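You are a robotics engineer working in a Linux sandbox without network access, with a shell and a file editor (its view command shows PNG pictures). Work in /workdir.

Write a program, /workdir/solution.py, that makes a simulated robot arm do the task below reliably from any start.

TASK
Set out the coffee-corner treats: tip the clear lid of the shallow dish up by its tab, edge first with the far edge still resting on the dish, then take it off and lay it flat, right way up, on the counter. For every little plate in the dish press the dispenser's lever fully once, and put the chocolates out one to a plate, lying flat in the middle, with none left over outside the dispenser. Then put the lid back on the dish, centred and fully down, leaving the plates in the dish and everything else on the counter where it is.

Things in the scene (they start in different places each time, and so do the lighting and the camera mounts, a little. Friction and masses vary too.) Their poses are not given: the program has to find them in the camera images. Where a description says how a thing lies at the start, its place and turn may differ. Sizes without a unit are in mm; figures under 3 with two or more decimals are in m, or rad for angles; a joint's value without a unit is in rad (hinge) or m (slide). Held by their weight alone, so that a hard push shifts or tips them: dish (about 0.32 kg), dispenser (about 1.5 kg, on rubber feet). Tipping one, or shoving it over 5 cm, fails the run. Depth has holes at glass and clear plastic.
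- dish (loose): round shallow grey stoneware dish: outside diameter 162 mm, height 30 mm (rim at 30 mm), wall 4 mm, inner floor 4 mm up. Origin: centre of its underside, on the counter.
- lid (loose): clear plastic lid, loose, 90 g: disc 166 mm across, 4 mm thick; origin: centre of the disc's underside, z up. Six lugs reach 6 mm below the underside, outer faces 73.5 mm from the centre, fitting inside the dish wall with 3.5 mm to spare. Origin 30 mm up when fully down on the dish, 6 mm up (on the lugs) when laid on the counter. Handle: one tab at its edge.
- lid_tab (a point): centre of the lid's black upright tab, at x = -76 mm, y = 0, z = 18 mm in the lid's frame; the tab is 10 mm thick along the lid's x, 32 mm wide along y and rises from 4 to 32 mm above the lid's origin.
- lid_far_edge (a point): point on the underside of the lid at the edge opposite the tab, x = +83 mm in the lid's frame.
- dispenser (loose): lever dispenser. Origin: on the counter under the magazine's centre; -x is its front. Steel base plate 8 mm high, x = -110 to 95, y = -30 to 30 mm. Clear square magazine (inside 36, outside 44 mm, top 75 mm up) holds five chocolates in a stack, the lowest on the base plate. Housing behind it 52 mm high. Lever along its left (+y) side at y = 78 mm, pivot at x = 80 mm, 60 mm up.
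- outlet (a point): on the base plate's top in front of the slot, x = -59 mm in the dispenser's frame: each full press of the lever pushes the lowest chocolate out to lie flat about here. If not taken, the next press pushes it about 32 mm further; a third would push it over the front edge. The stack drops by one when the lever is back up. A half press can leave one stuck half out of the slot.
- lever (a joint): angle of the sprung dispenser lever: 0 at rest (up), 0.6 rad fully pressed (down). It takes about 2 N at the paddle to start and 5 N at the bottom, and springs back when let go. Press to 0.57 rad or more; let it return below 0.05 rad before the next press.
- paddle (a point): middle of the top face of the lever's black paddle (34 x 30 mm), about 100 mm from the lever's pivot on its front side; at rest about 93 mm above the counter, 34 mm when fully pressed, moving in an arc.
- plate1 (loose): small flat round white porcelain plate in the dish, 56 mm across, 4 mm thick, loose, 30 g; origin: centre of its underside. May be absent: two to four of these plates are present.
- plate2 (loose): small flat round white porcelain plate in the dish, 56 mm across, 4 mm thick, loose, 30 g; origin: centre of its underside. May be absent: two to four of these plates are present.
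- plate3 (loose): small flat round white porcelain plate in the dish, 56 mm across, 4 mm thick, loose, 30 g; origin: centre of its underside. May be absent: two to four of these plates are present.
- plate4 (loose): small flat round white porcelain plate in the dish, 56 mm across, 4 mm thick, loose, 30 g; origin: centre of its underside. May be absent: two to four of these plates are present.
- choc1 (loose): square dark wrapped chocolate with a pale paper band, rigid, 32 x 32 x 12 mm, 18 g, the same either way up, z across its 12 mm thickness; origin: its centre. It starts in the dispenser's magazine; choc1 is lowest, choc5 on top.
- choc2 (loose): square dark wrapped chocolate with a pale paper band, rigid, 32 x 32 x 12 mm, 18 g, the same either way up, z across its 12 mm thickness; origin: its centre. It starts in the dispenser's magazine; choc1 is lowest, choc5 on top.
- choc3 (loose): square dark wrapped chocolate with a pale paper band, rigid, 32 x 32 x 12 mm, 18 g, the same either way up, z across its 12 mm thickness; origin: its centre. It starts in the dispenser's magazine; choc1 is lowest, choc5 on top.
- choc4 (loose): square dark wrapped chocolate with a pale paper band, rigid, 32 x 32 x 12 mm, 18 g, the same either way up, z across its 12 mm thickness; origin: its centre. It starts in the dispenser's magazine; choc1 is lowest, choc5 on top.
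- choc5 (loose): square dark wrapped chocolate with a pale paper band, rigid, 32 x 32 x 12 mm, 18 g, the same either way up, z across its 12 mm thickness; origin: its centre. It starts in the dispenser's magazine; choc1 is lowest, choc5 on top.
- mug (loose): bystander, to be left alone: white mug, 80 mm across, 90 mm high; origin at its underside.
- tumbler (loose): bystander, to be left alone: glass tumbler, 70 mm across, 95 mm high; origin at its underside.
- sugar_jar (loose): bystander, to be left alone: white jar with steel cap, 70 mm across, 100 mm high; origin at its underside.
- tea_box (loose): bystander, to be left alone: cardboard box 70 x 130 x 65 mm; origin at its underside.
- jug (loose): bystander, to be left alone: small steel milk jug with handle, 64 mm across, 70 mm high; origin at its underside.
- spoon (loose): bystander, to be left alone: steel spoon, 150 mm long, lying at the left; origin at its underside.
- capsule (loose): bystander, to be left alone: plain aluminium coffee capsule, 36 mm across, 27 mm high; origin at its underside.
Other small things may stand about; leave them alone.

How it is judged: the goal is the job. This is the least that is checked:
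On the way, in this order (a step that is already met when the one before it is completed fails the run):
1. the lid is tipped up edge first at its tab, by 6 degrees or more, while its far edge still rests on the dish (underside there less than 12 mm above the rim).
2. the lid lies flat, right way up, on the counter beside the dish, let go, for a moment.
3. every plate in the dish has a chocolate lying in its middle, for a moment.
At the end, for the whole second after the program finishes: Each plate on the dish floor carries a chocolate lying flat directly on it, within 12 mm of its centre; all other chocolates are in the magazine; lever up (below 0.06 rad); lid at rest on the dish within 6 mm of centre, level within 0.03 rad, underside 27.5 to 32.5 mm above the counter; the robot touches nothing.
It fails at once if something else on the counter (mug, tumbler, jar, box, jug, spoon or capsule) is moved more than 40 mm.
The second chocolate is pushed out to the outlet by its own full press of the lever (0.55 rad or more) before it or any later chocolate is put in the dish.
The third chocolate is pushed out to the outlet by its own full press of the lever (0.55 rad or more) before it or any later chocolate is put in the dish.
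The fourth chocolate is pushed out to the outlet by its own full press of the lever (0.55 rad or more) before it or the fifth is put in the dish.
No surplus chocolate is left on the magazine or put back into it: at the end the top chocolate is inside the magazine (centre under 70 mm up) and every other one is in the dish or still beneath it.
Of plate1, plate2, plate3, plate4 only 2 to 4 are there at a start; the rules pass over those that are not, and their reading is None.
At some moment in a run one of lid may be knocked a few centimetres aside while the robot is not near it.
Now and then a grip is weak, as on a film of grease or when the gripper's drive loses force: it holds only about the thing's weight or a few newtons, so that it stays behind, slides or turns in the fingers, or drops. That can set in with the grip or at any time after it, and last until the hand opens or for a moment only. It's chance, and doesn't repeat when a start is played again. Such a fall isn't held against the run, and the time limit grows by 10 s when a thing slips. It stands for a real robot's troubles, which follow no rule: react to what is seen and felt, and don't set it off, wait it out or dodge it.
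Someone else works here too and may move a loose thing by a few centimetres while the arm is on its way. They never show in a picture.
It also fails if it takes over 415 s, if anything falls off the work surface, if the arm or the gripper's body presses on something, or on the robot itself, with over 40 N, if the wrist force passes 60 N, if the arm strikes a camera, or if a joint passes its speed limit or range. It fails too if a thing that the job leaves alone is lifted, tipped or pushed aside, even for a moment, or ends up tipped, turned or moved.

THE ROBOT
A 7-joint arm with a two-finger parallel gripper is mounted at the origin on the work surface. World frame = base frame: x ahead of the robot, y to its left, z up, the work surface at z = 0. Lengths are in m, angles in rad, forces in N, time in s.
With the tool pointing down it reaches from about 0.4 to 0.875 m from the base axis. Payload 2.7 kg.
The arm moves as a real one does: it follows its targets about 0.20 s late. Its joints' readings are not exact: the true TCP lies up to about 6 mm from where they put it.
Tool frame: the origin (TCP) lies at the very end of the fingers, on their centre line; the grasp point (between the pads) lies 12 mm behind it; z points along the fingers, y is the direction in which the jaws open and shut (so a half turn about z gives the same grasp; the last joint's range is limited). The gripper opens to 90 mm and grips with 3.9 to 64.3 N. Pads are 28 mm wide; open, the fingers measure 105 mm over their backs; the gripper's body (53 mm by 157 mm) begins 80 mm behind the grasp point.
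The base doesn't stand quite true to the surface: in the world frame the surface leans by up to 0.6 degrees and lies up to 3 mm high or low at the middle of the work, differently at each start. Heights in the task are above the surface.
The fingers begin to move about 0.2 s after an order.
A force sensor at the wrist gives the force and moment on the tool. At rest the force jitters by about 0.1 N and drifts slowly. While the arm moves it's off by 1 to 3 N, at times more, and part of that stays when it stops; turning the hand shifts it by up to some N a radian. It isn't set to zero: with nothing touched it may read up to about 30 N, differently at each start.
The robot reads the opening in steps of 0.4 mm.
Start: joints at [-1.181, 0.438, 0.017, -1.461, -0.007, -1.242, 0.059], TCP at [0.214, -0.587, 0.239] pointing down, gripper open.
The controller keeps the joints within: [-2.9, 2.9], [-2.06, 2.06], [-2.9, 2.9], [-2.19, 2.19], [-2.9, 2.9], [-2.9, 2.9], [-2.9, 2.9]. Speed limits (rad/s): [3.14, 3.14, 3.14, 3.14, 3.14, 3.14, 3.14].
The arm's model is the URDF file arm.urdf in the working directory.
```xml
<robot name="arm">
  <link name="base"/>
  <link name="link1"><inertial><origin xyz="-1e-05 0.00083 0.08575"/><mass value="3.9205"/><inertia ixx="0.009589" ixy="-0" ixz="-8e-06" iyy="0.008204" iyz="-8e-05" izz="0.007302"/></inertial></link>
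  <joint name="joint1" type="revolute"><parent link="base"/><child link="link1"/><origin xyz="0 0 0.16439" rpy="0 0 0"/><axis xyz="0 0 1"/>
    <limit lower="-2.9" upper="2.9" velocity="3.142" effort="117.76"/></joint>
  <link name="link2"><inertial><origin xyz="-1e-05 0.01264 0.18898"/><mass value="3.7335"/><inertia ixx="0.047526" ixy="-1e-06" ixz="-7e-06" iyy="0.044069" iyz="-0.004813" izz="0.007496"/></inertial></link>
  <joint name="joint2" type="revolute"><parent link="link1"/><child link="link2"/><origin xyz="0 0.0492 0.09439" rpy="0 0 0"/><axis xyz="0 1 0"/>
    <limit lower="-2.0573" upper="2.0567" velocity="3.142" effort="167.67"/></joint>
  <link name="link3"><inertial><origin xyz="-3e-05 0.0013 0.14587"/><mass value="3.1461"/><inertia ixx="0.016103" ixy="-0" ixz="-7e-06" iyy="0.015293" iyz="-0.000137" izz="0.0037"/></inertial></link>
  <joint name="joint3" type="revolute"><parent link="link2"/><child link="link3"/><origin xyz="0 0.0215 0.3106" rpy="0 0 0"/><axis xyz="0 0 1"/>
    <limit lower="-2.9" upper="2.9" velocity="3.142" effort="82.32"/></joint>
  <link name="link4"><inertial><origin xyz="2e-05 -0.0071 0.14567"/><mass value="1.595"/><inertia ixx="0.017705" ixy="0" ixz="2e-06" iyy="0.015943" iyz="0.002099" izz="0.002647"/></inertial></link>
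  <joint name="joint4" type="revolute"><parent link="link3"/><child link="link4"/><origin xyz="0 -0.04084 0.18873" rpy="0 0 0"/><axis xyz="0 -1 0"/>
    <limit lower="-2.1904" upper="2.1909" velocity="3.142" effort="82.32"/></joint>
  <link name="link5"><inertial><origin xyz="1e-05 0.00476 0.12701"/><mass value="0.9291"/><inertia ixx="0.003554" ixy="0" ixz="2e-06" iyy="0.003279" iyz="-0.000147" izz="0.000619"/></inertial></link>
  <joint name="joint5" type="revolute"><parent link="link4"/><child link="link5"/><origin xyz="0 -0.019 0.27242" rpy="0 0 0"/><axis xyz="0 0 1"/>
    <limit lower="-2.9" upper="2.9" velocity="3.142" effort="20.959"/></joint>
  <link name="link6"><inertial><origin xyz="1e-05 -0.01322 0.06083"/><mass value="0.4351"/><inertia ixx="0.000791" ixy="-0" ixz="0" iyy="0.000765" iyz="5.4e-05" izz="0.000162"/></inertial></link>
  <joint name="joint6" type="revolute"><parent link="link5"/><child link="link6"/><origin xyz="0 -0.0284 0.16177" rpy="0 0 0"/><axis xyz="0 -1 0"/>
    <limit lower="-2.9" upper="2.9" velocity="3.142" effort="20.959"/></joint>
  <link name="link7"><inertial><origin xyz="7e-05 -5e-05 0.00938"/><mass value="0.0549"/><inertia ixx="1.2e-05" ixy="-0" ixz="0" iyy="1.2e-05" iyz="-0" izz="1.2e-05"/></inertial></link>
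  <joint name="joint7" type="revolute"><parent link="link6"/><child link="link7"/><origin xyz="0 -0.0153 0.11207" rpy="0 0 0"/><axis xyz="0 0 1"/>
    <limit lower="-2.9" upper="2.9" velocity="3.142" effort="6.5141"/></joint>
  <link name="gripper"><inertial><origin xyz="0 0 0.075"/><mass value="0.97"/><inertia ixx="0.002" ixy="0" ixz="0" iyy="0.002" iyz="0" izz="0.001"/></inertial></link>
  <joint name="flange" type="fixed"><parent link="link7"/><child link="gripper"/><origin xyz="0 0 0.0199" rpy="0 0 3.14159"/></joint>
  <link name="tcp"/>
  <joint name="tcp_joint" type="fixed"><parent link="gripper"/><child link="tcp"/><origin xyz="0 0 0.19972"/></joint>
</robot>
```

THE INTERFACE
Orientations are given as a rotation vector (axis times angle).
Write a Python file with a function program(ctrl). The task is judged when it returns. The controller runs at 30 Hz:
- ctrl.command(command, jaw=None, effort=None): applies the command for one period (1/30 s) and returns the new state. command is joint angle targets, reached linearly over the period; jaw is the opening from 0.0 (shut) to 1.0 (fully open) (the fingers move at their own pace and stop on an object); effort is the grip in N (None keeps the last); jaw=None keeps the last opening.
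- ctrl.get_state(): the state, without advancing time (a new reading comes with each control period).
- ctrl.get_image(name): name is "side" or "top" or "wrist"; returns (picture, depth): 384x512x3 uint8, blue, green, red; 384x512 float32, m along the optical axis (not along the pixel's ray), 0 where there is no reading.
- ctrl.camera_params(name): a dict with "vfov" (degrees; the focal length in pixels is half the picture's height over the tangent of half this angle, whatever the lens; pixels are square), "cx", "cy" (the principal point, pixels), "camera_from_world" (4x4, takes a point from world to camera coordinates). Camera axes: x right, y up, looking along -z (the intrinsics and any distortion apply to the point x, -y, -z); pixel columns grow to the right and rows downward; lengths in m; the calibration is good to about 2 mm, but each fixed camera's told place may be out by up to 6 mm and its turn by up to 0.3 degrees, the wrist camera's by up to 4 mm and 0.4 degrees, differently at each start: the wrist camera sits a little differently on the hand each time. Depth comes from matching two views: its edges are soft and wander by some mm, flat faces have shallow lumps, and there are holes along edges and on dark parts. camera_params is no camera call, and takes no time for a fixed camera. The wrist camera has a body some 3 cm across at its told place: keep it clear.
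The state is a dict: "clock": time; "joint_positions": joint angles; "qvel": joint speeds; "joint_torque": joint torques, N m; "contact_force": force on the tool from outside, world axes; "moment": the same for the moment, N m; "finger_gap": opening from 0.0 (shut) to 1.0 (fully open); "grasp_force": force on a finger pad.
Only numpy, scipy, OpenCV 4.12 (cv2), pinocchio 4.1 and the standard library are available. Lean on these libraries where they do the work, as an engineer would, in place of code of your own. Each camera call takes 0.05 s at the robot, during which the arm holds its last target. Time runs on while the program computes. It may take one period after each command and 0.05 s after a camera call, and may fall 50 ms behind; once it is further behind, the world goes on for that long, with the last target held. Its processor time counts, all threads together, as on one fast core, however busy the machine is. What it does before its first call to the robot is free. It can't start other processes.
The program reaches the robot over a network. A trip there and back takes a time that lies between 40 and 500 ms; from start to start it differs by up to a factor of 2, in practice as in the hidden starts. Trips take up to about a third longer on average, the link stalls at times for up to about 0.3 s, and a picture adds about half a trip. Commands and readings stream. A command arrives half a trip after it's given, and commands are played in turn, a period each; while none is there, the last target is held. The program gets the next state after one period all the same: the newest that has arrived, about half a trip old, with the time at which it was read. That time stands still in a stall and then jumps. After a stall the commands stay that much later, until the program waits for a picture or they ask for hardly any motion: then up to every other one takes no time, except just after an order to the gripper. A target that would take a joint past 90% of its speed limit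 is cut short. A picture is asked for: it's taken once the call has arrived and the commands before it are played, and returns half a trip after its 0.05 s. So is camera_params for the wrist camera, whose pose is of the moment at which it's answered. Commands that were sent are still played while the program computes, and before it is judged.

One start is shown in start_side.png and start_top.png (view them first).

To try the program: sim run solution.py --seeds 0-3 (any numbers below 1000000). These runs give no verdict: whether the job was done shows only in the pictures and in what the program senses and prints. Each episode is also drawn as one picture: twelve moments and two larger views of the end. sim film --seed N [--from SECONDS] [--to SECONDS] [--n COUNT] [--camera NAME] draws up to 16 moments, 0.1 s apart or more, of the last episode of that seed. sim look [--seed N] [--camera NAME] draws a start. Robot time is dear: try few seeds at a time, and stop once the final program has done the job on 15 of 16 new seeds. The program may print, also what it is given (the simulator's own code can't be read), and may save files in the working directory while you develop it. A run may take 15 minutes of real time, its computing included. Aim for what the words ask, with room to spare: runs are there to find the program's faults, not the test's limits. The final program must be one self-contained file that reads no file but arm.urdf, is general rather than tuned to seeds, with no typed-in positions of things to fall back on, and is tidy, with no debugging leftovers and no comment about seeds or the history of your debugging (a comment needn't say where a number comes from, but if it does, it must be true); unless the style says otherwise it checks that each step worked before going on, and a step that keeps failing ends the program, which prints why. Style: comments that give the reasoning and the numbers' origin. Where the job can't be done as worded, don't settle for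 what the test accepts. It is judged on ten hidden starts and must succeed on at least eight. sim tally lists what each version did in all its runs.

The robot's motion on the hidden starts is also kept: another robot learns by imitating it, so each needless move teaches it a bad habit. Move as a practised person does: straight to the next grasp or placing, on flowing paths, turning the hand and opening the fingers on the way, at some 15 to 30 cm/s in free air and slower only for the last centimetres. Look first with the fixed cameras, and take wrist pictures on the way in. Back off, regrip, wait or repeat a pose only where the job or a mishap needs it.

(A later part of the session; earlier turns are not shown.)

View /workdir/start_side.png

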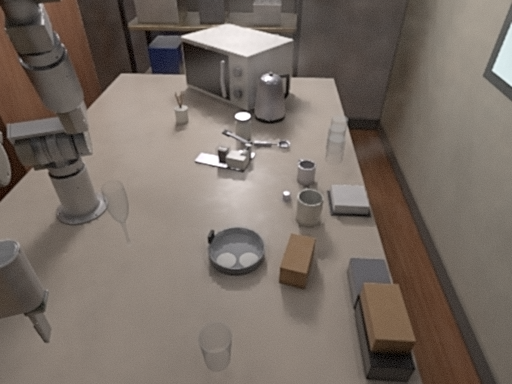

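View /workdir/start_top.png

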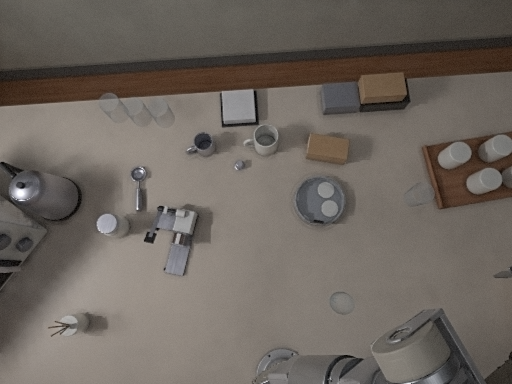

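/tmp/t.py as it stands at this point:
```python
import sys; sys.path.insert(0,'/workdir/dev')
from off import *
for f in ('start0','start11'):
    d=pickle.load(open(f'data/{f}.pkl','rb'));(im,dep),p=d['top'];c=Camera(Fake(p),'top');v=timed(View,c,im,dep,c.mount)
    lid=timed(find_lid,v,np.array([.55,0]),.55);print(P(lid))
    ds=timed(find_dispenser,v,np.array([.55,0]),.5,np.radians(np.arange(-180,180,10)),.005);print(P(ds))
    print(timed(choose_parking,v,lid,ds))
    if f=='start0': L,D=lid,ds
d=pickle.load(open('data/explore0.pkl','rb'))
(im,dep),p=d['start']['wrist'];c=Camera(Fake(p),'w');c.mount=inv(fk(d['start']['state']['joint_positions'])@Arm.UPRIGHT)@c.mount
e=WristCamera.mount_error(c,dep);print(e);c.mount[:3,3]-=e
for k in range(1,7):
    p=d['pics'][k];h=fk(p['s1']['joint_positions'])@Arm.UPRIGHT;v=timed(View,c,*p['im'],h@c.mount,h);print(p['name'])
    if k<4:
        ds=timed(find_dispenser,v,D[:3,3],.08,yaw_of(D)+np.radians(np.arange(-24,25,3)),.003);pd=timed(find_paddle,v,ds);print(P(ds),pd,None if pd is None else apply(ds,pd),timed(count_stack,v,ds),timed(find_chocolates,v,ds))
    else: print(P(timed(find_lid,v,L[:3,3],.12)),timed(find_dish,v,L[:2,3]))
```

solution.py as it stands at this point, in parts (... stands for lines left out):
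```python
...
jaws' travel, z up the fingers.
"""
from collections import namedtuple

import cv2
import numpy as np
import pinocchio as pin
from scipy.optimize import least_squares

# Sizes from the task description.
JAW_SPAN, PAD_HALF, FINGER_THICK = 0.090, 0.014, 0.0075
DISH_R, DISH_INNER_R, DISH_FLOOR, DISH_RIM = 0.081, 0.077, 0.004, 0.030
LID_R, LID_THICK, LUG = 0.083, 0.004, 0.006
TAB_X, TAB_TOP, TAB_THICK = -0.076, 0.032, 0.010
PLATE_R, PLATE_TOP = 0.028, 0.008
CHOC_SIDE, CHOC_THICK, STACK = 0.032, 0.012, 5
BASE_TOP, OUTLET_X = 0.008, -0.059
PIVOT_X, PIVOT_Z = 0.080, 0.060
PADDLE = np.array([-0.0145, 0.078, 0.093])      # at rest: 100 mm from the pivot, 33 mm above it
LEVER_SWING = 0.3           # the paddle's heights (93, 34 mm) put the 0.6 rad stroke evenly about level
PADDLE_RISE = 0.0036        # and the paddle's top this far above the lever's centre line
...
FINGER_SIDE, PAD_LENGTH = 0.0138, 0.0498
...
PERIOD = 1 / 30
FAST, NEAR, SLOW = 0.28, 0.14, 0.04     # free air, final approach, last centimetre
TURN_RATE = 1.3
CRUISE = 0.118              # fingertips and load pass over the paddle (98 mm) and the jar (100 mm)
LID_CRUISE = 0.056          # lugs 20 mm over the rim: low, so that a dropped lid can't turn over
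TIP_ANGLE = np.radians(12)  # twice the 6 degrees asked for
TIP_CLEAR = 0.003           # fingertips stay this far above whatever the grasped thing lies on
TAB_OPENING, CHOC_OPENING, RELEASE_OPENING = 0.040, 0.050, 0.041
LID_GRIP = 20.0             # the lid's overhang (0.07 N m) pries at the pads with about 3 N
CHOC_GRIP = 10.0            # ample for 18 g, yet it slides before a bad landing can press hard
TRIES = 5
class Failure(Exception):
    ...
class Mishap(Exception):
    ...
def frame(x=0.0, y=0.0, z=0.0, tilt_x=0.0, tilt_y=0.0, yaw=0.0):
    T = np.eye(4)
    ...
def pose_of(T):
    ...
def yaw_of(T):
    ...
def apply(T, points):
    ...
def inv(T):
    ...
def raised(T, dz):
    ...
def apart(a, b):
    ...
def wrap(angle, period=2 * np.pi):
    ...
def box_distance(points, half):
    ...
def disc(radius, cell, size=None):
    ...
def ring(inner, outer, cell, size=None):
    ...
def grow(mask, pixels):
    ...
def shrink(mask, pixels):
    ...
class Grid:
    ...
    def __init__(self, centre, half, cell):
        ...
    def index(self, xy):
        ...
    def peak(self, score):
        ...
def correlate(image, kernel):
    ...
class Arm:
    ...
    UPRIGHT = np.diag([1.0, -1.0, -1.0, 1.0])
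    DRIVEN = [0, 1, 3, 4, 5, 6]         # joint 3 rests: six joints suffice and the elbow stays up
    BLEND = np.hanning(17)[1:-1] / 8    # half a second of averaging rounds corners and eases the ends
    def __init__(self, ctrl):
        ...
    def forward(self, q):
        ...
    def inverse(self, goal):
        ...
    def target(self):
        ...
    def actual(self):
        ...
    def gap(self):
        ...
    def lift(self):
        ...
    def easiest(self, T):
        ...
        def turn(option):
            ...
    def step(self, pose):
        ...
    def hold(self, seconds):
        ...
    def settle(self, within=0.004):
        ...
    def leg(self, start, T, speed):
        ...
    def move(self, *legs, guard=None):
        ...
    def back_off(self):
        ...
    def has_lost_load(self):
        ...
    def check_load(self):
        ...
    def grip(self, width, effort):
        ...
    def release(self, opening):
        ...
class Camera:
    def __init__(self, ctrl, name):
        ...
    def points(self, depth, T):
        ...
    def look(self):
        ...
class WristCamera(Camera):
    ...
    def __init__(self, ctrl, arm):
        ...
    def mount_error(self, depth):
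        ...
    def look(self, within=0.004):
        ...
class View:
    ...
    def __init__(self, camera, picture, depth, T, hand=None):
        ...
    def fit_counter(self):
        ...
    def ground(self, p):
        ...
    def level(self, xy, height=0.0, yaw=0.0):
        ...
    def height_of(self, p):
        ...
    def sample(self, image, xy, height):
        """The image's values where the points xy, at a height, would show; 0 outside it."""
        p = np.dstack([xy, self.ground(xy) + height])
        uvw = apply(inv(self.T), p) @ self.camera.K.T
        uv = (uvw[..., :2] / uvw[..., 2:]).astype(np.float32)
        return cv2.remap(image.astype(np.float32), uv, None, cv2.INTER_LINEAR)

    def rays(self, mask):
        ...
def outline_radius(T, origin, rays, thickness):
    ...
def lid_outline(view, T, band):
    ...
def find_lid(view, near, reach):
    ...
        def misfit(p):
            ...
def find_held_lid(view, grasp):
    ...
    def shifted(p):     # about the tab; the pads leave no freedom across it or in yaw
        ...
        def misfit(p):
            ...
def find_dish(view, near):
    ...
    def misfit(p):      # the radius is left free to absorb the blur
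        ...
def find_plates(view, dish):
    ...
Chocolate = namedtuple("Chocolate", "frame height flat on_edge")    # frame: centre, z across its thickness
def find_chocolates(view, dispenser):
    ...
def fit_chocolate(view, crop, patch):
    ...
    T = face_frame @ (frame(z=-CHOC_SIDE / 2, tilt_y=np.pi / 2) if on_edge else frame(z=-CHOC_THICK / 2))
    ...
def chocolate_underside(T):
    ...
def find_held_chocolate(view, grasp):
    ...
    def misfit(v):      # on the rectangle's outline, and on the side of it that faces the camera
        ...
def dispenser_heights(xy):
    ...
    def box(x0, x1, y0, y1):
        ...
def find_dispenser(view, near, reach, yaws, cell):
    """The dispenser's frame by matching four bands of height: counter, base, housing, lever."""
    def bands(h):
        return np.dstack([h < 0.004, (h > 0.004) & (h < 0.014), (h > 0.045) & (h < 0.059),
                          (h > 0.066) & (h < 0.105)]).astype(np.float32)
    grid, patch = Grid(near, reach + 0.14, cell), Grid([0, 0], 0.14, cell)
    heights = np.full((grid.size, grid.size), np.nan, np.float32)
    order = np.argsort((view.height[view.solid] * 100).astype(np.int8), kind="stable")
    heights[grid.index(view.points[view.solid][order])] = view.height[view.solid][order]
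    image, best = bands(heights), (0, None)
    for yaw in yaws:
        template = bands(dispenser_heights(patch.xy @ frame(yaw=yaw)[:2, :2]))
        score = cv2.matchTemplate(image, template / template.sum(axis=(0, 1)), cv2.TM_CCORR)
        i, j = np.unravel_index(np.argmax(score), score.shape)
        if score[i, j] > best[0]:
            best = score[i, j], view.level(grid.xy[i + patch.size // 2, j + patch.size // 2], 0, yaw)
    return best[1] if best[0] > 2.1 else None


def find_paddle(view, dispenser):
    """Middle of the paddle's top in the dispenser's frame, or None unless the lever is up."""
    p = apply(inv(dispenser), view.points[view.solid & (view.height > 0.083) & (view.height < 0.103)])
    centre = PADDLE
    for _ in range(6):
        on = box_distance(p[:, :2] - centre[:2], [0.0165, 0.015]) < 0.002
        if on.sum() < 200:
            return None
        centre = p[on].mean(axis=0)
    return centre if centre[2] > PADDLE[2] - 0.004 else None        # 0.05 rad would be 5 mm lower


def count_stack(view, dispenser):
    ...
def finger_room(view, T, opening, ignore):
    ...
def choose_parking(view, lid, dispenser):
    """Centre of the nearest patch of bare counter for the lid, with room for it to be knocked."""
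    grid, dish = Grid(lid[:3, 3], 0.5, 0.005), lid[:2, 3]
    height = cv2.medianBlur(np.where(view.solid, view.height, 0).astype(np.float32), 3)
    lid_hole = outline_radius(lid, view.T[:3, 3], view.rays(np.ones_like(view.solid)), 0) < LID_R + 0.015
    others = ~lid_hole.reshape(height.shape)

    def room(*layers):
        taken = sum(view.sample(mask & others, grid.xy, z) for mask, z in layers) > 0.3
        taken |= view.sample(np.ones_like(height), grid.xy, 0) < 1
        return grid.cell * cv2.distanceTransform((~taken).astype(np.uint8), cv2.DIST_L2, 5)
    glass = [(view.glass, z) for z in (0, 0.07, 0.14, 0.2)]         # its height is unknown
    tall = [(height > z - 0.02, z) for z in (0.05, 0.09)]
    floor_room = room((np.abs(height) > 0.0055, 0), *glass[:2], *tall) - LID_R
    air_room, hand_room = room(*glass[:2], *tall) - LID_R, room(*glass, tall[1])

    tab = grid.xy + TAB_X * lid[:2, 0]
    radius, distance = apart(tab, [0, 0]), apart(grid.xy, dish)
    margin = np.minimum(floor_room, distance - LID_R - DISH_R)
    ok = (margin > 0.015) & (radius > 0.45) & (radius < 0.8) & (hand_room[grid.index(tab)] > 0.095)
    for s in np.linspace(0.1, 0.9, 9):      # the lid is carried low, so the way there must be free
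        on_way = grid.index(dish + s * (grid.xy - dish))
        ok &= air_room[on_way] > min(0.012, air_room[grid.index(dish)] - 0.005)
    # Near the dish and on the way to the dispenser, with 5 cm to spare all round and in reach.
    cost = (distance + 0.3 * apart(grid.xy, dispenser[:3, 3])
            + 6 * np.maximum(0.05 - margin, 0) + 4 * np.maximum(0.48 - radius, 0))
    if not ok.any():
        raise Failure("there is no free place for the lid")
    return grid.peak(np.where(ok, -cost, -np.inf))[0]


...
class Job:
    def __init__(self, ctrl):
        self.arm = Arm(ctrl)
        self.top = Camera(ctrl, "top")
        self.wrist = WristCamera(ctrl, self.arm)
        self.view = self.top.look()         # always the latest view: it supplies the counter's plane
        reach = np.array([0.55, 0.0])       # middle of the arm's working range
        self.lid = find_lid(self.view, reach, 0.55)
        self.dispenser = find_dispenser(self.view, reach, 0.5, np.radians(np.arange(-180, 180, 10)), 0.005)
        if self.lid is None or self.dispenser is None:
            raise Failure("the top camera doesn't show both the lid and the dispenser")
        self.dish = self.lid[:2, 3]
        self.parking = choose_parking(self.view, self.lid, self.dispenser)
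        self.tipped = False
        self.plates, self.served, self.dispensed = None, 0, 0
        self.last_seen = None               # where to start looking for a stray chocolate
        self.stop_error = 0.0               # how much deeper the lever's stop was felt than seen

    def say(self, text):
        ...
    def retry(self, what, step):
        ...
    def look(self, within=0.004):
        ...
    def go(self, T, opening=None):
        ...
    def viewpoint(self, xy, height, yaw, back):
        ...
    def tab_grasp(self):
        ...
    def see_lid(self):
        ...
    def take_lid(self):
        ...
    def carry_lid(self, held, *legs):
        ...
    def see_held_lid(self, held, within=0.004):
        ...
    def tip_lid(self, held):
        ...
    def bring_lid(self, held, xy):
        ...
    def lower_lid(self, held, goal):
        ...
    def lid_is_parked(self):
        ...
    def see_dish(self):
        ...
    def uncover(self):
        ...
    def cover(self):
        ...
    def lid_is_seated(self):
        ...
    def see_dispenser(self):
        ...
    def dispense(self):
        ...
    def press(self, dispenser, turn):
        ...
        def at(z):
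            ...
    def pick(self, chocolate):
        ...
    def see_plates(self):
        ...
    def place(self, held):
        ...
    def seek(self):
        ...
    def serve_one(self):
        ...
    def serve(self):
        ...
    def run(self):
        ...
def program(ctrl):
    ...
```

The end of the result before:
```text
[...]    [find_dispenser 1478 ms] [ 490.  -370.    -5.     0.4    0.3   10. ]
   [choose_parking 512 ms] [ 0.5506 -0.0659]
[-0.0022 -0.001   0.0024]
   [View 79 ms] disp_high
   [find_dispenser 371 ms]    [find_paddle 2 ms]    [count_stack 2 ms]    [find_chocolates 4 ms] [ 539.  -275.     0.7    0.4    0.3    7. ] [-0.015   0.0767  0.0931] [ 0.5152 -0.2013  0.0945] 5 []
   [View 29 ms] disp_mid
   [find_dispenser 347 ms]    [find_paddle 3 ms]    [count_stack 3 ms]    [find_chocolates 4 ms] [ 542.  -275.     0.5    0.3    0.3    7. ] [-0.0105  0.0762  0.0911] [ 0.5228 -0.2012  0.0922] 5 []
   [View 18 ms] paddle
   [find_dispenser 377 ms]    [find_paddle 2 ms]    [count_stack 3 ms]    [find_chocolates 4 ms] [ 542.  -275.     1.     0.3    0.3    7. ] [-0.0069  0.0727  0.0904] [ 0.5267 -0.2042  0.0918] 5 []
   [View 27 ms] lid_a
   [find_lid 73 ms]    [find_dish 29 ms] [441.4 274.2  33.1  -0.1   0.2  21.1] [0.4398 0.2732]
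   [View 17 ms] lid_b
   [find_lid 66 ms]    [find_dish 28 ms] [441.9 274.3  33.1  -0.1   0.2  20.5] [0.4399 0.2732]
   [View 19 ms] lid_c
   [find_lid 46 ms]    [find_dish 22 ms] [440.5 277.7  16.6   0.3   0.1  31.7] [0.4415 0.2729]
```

```bash
cd /workdir; python3 - <<'E'
s=open('solution.py').read()
s=s.replace('''from scipy.optimize import least_squares
''','''from scipy import fft
from scipy.optimize import least_squares

cv2.setNumThreads(1)        # all threads' time counts, and helpers would only add overhead
''')
s=s.replace('''        p = np.dstack([xy, self.ground(xy) + height])
        uvw = apply(inv(self.T), p) @ self.camera.K.T
        uv = (uvw[..., :2] / uvw[..., 2:]).astype(np.float32)
''','''        on_plane = np.array([[1, 0, 0], [0, 1, 0], self.plane + [0, 0, height], [0, 0, 1]])
        uv = cv2.perspectiveTransform(np.ascontiguousarray(xy, np.float32),
                                      self.camera.K @ inv(self.T)[:3] @ on_plane)
''')
a=s.index('    def bands(h):');b=s.index('def find_paddle')
s=s[:a]+'''    def bands(h):
        return np.array([h < 0.004, (h > 0.004) & (h < 0.014), (h > 0.045) & (h < 0.059),
                         (h > 0.066) & (h < 0.105)], np.float32)
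    grid, patch = Grid(near, reach + 0.14, cell), Grid([0, 0], 0.14, cell)
    seen = view.solid[::2, ::2]
    points, height = view.points[::2, ::2][seen], view.height[::2, ::2][seen]
    heights = np.full((grid.size, grid.size), np.nan, np.float32)
    np.fmax.at(heights, grid.index(points), height)
    shape, span = [fft.next_fast_len(grid.size, True)] * 2, grid.size - patch.size + 1
    image, best = fft.rfft2(bands(heights), shape), (0, None)
    for yaw in yaws:
        template = bands(dispenser_heights(patch.xy @ frame(yaw=yaw)[:2, :2]))
        template = fft.rfft2(template / template.sum(axis=(1, 2), keepdims=True), shape)
        score = fft.irfft2((image * template.conj()).sum(axis=0), shape)[:span, :span]
        i, j = np.unravel_index(np.argmax(score), score.shape)
        if score[i, j] > best[0]:
            best = score[i, j], view.level(grid.xy[i + patch.size // 2, j + patch.size // 2], 0, yaw)
    print("score", best[0])
    return best[1] if best[0] > 2.1 else None       # each band that matches fully scores 1


'''+s[b:]
s=s.replace('''    lid_hole = outline_radius(lid, view.T[:3, 3], view.rays(np.ones_like(view.solid)), 0) < LID_R + 0.015
    others = ~lid_hole.reshape(height.shape)
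''','''    others = np.abs(height) > 0.0055
    others |= view.glass
    others[others] = outline_radius(lid, view.T[:3, 3], view.rays(others), 0) > LID_R + 0.015
''').replace("room((np.abs(height) > 0.0055, 0), *glass","room((others, 0), *glass")
s=s.replace("np.arange(-180, 180, 10)), 0.005)","np.arange(-180, 180, 10)), 0.008)")
open('solution.py','w').write(s)
E
OMP_NUM_THREADS=1 OPENBLAS_NUM_THREADS=1 python3 /tmp/t.py; python3 /tmp/t.py | head -8
```

```text
   [View 67 ms]    [find_lid 80 ms] [444.5 279.7  33.3   0.3   0.   23.8]
score 1.7073523
   [find_dispenser 131 ms] None
   [View 76 ms]    [find_lid 87 ms] [444.5 279.7  33.3   0.3   0.   23.8]
score 1.7073523
   [find_dispenser 121 ms] None
Traceback (most recent call last):
  File "/tmp/t.py", line 7, in <module>
    print(timed(choose_parking,v,lid,ds))
          ~~~~~^^^^^^^^^^^^^^^^^^^^^^^^^
  File "/workdir/dev/off.py", line 15, in timed
    t=time.process_time();r=f(*a);print('   [%s %.0f ms]'%(f.__name__,1e3*(time.process_time()-t)),end=' ');return r
                            ~^^^^
  File "/workdir/solution.py", line 710, in choose_parking
    cost = (distance + 0.3 * apart(grid.xy, dispenser[:3, 3])
                                            ~~~~~~~~~^^^^^^^
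TypeError: 'NoneType' object is not subscriptable
Traceback (most recent call last):
  File "/tmp/t.py", line 7, in <module>
    print(timed(choose_parking,v,lid,ds))
          ~~~~~^^^^^^^^^^^^^^^^^^^^^^^^^
  File "/workdir/dev/off.py", line 15, in timed
    t=time.process_time();r=f(*a);print('   [%s %.0f ms]'%(f.__name__,1e3*(time.process_time()-t)),end=' ');return r
                            ~^^^^
  File "/workdir/solution.py", line 710, in choose_parking
    cost = (distance + 0.3 * apart(grid.xy, dispenser[:3, 3])
                                            ~~~~~~~~~^^^^^^^
TypeError: 'NoneType' object is not subscriptable
```

```bash
cd /workdir; python3 - <<'E'
s=open('solution.py').read()
s=s.replace('''    seen = view.solid[::2, ::2]
    points, height = view.points[::2, ::2][seen], view.height[::2, ::2][seen]
    heights = np.full((grid.size, grid.size), np.nan, np.float32)
    np.fmax.at(heights, grid.index(points), height)
''','''    heights = np.full((grid.size, grid.size), np.nan, np.float32)
    heights[grid.index(view.points[view.solid])] = view.height[view.solid]
''').replace("np.arange(-180, 180, 10)), 0.008)","np.arange(-180, 180, 10)), 0.006)")
open('solution.py','w').write(s)
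E
sed -i 's/,10)),.005)/,10)),.006)/' /tmp/t.py;  OMP_NUM_THREADS=1 OPENBLAS_NUM_THREADS=1 python3 /tmp/t.py; OPENBLAS_NUM_THREADS=1 python3 -m cProfile -s tottime /tmp/t.py | grep -A25 tottime
```

```text
   [View 24 ms]    [find_lid 95 ms] [444.5 279.7  33.3   0.3   0.   23.8]
score 2.4402437
   [find_dispenser 93 ms] [ 550.  -276.     3.9    0.3    0.    10. ]
   [choose_parking 37 ms] [0.5495 0.0347]
   [View 23 ms]    [find_lid 58 ms] [505.6 144.1  26.1   0.4   0.3 -20. ]
score 2.424284
   [find_dispenser 90 ms] [ 496.  -372.    -5.1    0.4    0.3   10. ]
   [choose_parking 43 ms] [ 0.5506 -0.0659]
[-0.0022 -0.001   0.0024]
   [View 80 ms] disp_high
score 3.195641
   [find_dispenser 40 ms]    [find_paddle 2 ms]    [count_stack 2 ms]    [find_chocolates 2 ms] [ 541.  -273.     0.7    0.4    0.3    7. ] [-0.0173  0.075   0.0931] [ 0.5152 -0.2013  0.0945] 5 []
   [View 15 ms] disp_mid
score 2.9911778
   [find_dispenser 33 ms]    [find_paddle 2 ms]    [count_stack 2 ms]    [find_chocolates 2 ms] [ 541.  -276.     0.5    0.3    0.3    7. ] [-0.0094  0.0771  0.0911] [ 0.5228 -0.2012  0.0922] 5 []
   [View 15 ms] paddle
score 2.8700309
   [find_dispenser 36 ms]    [find_paddle 2 ms]    [count_stack 2 ms]    [find_chocolates 2 ms] [ 541.  -276.     1.     0.3    0.3    7. ] [-0.0058  0.0735  0.0904] [ 0.5267 -0.2042  0.0918] 5 []
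   [View 27 ms] lid_a
   [find_lid 51 ms]    [find_dish 22 ms] [441.4 274.2  33.1  -0.1   0.2  21.1] [0.4398 0.2732]
   [View 16 ms] lid_b
   [find_lid 62 ms]    [find_dish 25 ms] [441.9 274.3  33.1  -0.1   0.2  20.5] [0.4399 0.2732]
   [View 16 ms] lid_c
   [find_lid 44 ms]    [find_dish 19 ms] [440.5 277.7  16.6   0.3   0.1  31.7] [0.4415 0.2729]
   ncalls  tottime  percall  cumtime  percall filename:lineno(function)
    90/86    0.139    0.002    0.146    0.002 {built-in method _imp.create_dynamic}
        8    0.101    0.013    0.101    0.013 {filter2D}
      128    0.088    0.001    0.088    0.001 {built-in method scipy.fft._pocketfft.pypocketfft.r2c}
      495    0.072    0.000    0.072    0.000 {built-in method marshal.loads}
        8    0.061    0.008    0.061    0.008 {split}
        5    0.051    0.010    0.326    0.065 solution.py:630(find_dispenser)
     4618    0.047    0.000    0.047    0.000 {method 'reduce' of 'numpy.ufunc' objects}
      814    0.040    0.000    0.125    0.000 solution.py:421(outline_radius)
        8    0.031    0.004    0.208    0.026 solution.py:367(__init__)
      984    0.031    0.000    0.031    0.000 solution.py:620(box)
      123    0.028    0.000    0.028    0.000 {built-in method scipy.fft._pocketfft.pypocketfft.c2r}
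       42    0.028    0.001    0.028    0.001 {built-in method builtins.compile}
    90/72    0.023    0.000    0.068    0.001 {built-in method _imp.exec_dynamic}
       15    0.023    0.002    0.031    0.002 solution.py:323(points)
        3    0.023    0.008    0.023    0.008 _shape_base_impl.py:676(dstack)
       43    0.022    0.001    0.033    0.001 solution.py:135(index)
       11    0.022    0.002    0.022    0.002 {GaussianBlur}
     2623    0.021    0.000    0.021    0.000 {method 'astype' of 'numpy.ndarray' objects}
     2742    0.020    0.000    0.049    0.000 _linalg.py:2623(norm)
        3    0.019    0.006    0.019    0.006 {built-in method _pickle.load}
      787    0.019    0.000    0.025    0.000 _index_tricks_impl.py:344(__getitem__)
      998    0.019    0.000    0.029    0.000 solution.py:63(frame)
      882    0.017    0.000    0.032    0.000 _linalg.py:557(inv)
     2923    0.016    0.000    0.016    0.000 {built-in method posix.stat}
      979    0.016    0.000    0.016    0.000 {built-in method _io.open_code}
```

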